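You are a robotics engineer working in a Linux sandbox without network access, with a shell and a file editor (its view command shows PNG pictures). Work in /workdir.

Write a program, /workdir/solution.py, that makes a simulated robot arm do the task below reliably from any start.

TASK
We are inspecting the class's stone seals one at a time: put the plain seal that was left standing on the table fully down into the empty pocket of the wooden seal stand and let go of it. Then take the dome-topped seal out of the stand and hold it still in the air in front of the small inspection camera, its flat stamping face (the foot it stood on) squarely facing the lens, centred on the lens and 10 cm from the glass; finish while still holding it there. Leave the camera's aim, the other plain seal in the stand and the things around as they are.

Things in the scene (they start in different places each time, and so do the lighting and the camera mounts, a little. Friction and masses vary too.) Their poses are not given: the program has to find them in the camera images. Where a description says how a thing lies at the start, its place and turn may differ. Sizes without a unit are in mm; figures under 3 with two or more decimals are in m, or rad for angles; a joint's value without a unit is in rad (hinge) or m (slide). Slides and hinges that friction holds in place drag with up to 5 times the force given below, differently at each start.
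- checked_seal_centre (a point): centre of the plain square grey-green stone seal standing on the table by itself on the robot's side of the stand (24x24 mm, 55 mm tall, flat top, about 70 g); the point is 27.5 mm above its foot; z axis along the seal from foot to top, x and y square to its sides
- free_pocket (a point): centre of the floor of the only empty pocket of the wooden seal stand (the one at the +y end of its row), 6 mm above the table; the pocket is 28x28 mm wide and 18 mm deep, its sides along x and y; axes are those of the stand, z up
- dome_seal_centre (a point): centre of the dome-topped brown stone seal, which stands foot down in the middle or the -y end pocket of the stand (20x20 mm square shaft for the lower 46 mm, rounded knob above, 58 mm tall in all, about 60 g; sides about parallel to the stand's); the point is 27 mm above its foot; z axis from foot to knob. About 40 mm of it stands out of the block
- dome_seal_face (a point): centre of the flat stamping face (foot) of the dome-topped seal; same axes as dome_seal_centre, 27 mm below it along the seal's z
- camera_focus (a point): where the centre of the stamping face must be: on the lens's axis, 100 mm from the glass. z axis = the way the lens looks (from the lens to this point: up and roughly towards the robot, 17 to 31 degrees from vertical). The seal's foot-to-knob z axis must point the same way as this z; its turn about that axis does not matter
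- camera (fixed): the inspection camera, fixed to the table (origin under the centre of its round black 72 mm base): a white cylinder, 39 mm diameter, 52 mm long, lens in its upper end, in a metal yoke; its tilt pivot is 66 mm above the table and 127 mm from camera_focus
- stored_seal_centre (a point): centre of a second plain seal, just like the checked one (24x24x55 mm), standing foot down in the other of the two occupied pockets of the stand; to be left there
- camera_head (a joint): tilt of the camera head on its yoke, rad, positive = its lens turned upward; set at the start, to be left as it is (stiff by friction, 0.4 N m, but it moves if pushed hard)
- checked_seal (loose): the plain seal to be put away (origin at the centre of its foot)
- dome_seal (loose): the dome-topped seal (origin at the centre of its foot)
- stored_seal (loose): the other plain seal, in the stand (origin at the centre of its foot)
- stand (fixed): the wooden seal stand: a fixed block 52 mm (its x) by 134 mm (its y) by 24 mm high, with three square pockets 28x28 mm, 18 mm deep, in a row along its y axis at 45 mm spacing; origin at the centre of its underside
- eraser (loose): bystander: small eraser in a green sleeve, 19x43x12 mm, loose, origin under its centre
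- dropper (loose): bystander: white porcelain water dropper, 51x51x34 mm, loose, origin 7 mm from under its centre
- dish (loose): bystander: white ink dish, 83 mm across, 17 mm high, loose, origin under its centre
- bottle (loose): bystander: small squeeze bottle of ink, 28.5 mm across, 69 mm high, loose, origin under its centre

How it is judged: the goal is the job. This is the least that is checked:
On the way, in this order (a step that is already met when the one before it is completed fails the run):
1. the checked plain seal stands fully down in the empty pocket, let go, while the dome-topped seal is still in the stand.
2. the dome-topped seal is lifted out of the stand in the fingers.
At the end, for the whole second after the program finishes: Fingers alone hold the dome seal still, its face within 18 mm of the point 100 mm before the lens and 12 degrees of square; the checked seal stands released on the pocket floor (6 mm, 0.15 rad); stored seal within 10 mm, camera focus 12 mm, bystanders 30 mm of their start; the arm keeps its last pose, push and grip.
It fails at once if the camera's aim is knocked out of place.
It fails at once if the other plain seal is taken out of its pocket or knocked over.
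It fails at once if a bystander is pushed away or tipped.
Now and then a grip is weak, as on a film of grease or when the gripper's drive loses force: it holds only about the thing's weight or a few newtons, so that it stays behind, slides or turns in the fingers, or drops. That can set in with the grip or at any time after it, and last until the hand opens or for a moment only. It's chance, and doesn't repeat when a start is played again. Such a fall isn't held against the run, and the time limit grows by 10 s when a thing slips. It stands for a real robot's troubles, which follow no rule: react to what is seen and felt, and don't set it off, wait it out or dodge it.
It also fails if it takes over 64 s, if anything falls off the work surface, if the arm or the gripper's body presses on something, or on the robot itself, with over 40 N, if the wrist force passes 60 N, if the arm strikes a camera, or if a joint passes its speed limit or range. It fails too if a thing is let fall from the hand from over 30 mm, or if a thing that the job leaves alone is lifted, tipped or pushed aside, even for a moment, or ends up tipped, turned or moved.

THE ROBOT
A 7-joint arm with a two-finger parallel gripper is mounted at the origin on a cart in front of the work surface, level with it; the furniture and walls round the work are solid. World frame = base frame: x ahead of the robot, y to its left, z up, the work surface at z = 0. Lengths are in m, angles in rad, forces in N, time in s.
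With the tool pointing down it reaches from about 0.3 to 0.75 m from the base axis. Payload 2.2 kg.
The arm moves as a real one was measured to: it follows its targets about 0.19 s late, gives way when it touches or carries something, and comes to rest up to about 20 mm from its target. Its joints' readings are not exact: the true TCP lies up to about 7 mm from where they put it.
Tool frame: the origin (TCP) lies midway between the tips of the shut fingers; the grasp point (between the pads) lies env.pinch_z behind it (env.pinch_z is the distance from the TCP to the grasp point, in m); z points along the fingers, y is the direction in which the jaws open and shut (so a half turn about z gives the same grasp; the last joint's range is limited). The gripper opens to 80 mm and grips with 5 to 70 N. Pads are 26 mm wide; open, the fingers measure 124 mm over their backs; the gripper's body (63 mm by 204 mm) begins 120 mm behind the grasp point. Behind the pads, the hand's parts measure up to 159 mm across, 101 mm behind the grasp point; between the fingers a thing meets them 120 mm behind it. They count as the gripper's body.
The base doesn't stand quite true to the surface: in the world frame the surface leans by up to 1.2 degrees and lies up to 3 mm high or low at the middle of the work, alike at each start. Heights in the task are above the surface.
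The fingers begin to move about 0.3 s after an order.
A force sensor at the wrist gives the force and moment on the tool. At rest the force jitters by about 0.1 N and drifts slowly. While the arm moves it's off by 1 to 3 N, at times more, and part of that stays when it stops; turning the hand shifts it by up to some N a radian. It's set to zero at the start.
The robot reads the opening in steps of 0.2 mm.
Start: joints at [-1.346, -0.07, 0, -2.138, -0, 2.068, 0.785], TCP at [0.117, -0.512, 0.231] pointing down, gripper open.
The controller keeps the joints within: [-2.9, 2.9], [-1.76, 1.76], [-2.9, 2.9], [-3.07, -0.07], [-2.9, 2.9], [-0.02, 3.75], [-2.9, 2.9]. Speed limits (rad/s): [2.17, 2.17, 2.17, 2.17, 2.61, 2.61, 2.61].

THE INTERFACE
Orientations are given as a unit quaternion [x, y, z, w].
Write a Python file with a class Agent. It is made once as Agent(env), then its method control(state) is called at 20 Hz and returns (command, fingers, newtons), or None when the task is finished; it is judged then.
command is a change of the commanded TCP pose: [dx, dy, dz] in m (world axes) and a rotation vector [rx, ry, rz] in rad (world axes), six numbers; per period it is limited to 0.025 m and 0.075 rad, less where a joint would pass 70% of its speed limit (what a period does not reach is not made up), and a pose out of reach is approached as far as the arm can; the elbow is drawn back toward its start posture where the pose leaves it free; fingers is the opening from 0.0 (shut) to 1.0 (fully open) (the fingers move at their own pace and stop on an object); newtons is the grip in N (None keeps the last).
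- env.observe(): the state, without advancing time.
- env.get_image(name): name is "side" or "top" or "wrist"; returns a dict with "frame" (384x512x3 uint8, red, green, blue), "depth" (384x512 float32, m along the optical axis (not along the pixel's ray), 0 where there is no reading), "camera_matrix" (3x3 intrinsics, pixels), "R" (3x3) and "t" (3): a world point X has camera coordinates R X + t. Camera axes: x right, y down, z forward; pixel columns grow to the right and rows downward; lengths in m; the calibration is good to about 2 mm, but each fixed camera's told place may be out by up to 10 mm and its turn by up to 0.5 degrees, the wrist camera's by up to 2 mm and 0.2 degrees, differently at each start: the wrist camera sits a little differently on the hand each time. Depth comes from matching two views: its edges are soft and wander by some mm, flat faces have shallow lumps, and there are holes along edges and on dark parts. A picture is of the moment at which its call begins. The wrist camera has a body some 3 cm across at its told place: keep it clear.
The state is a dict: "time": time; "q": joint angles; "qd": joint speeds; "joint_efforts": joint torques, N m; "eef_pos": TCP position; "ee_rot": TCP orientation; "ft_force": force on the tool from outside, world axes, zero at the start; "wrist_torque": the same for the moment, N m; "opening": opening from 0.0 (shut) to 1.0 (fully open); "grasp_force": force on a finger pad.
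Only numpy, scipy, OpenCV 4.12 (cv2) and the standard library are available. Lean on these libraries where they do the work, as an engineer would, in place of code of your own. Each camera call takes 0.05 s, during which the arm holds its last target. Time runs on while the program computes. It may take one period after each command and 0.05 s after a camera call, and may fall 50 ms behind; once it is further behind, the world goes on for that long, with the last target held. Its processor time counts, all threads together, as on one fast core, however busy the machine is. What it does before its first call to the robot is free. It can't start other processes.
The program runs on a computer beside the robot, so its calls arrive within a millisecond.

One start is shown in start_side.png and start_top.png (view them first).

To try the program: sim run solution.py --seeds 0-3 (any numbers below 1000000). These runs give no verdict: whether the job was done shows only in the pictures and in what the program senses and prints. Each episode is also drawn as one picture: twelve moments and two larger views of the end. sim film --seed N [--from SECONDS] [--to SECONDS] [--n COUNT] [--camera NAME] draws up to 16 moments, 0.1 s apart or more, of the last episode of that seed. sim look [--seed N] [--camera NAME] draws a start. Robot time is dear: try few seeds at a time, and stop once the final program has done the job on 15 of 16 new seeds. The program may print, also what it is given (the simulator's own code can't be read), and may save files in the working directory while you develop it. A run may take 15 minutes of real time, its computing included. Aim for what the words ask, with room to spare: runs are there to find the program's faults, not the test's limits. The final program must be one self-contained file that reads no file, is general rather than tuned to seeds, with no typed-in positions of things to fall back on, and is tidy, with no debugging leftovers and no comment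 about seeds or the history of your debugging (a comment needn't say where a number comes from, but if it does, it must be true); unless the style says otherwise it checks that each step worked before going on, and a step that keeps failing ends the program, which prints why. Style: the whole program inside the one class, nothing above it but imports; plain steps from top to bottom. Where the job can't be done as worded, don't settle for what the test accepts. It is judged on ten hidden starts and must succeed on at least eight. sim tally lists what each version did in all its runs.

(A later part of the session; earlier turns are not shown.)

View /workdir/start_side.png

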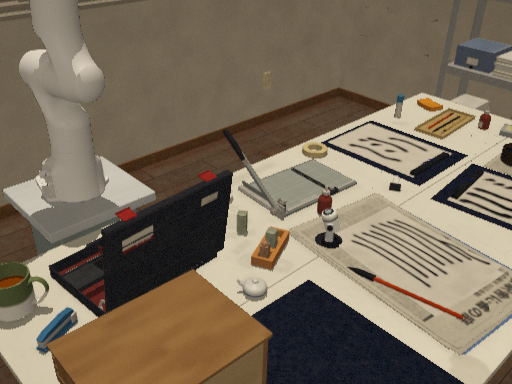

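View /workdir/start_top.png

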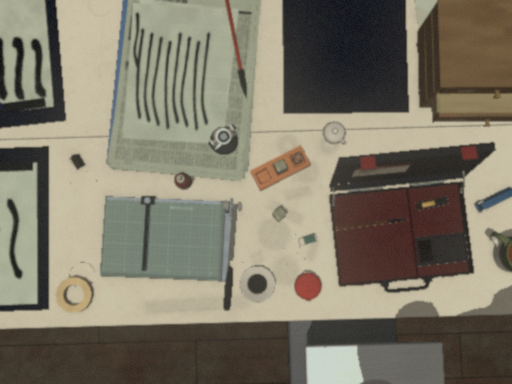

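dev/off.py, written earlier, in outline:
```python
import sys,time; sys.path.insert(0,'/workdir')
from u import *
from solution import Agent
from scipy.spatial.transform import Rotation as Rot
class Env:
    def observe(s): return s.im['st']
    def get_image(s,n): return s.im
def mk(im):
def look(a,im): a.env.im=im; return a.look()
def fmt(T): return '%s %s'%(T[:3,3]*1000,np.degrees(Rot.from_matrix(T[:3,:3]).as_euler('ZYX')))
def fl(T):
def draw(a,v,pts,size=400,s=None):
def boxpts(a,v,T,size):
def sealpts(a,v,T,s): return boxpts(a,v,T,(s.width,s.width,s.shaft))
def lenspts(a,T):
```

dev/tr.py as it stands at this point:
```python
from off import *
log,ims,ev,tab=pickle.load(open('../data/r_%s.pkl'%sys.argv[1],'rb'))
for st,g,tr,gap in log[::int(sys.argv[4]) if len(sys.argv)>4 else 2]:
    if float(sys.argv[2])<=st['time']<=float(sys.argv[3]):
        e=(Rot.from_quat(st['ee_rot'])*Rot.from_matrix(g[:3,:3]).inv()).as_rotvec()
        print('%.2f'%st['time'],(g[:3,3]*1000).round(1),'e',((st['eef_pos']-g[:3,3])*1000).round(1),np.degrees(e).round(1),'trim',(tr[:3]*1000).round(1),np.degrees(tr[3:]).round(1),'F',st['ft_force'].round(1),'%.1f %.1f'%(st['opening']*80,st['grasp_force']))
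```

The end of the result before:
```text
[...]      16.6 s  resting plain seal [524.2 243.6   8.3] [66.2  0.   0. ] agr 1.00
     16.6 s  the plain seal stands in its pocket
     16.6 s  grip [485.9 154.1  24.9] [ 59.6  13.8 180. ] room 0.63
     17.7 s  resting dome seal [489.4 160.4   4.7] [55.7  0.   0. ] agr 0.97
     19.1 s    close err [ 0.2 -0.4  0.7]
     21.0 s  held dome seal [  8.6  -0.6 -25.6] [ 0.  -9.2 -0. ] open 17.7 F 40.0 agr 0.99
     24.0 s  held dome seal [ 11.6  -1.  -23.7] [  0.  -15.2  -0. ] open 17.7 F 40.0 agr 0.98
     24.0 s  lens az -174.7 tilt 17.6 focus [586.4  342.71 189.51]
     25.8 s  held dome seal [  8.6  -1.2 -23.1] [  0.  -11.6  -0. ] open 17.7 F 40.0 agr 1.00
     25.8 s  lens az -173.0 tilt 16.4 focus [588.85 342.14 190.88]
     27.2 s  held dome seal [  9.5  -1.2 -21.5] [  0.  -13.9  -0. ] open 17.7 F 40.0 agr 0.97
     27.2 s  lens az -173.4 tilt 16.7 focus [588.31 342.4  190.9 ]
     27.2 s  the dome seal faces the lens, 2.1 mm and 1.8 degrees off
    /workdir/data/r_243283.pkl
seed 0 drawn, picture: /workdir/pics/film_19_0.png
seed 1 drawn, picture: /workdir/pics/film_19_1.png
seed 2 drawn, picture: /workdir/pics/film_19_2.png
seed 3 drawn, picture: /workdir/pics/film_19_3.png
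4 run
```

```bash
cd /workdir/dev; cat > ov.py <<'E'
from off import *
def load(k):
    log,ims,ev,tab=pickle.load(open('../data/r_%s.pkl'%k,'rb'));a=mk(ims[0]);a.table=tab;return a,log,ims,ev
def pts(a,v,k,P):
    if k=='stand': return boxpts(a,v,P,a.STAND)
    if k=='lens': return lenspts(a,P)
    return sealpts(a,v,P,a.dome if 'dome' in k else a.plain)
def tile(a,v,k,P,i):
    o=draw(a,v,pts(a,v,k,P));cv2.putText(o,'%s %d'%(k,i),(5,15),0,.5,(255,0,0));return o
if __name__=='__main__':
  T=[]
  for key in sys.argv[1:]:
    a,log,ims,ev=load(key)
    for k,i,P in ev:
        if P is not None and (i>2 or k=='lens'): T.append(tile(a,look(a,ims[i]),k,P,i))
  save('a.png',grid(T,6))
E
python3 ov.py 257309 243283
python3 - <<'E'
from ov import *
a,log,ims,ev=load(249662);save('b.png',np.hstack([i['frame'][...,::-1] for i in ims[-3:]]))
E
python3 tr.py 249662 9.2 10 1
```

View /workdir/pics/a.png

View /workdir/pics/b.png

```text
9.22 [496.  216.2  69.8] e [ 3. -2. -6.] [-0.4 -0.7  0.2] trim [ 0.1 -0.   0.1] [-0. -0. -0.] F [0.7 1.7 0.3] 21.7 40.0
9.28 [496.  216.2  69.8] e [ 3.  -2.  -4.8] [-0.4 -0.7  0.2] trim [ 0.1 -0.   0.1] [-0. -0. -0.] F [-0.2  2.  -0.2] 21.7 40.0
9.32 [496.4 216.2  69.8] e [ 2.6 -1.9 -4.3] [-0.4 -0.7  0.1] trim [-0.4  0.3  0.4] [ 0.  0. -0.] F [-0.4  2.  -0.2] 21.7 40.0
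9.43 [497.9 216.4  69.9] e [ 0.8 -1.8 -4.4] [-0.4 -0.7 -0.4] trim [-0.9  0.6  0.8] [ 0.1  0.1 -0. ] F [-0.4  2.1 -0.6] 23.2 9.2
9.47 [500.3 216.7  70.1] e [-1.8 -2.  -4.6] [-0.5 -0.7 -1.3] trim [-1.3  0.8  1.2] [ 0.1  0.1 -0.1] F [-0.2  1.8 -0.6] 23.5 4.8
9.53 [503.7 217.   70.3] e [-5.3 -2.2 -4.8] [-0.5 -0.7 -2.5] trim [-1.1  0.7  0.9] [ 0.1  0.1 -0.1] F [-0.3  1.8 -0.6] 23.5 4.4
9.57 [507.9 217.5  70.6] e [-9.7 -2.5 -5.1] [-0.5 -0.6 -4.1] trim [-0.9  0.5  0.8] [ 0.1  0.1 -0. ] F [-0.2  2.2 -0.3] 23.4 4.3
9.62 [512.9 218.   70.9] e [-14.6  -2.9  -5.2] [-0.6 -0.6 -5.7] trim [-0.7  0.4  0.6] [ 0.   0.1 -0. ] F [-0.6  1.6 -0.2] 22.8 4.3
9.68 [512.9 218.   70.9] e [-13.9  -2.8  -4.5] [-0.6 -0.6 -5.1] trim [-0.7  0.4  0.6] [ 0.   0.1 -0. ] F [-0.   1.6 -0.8] 15.5 0.0
9.72 [512.9 218.   70.9] e [-12.3  -2.8  -3.1] [-0.6 -0.7 -4.2] trim [-0.7  0.4  0.6] [ 0.   0.1 -0. ] F [-0.4  1.1 -0.6] 6.4 0.0
9.78 [512.9 218.   70.9] e [-9.7 -2.6 -1.3] [-0.5 -0.8 -3. ] trim [-0.7  0.4  0.6] [ 0.   0.1 -0. ] F [-1.   1.1  1. ] 2.2 0.0
9.82 [512.9 218.   70.9] e [-6.7 -2.5  0.6] [-0.5 -0.9 -2. ] trim [-0.7  0.4  0.6] [ 0.   0.1 -0. ] F [0.8 2.1 1.1] 0.7 0.0
9.88 [512.9 218.   70.9] e [-4.  -2.5  1.9] [-0.5 -1.  -1.4] trim [-0.7  0.4  0.6] [ 0.   0.1 -0. ] F [0.3 1.4 0.9] 0.4 0.0
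9.93 [512.9 218.   70.9] e [-2.1 -2.5  2.7] [-0.4 -1.1 -1. ] trim [-0.7  0.4  0.6] [ 0.   0.1 -0. ] F [-0.3  1.8 -0.1] 0.4 0.0
9.97 [512.9 218.   70.9] e [-0.9 -2.5  2.9] [-0.4 -1.1 -0.8] trim [-0.7  0.4  0.6] [ 0.   0.1 -0. ] F [-0.2  1.6 -0.3] 0.4 0.0
```

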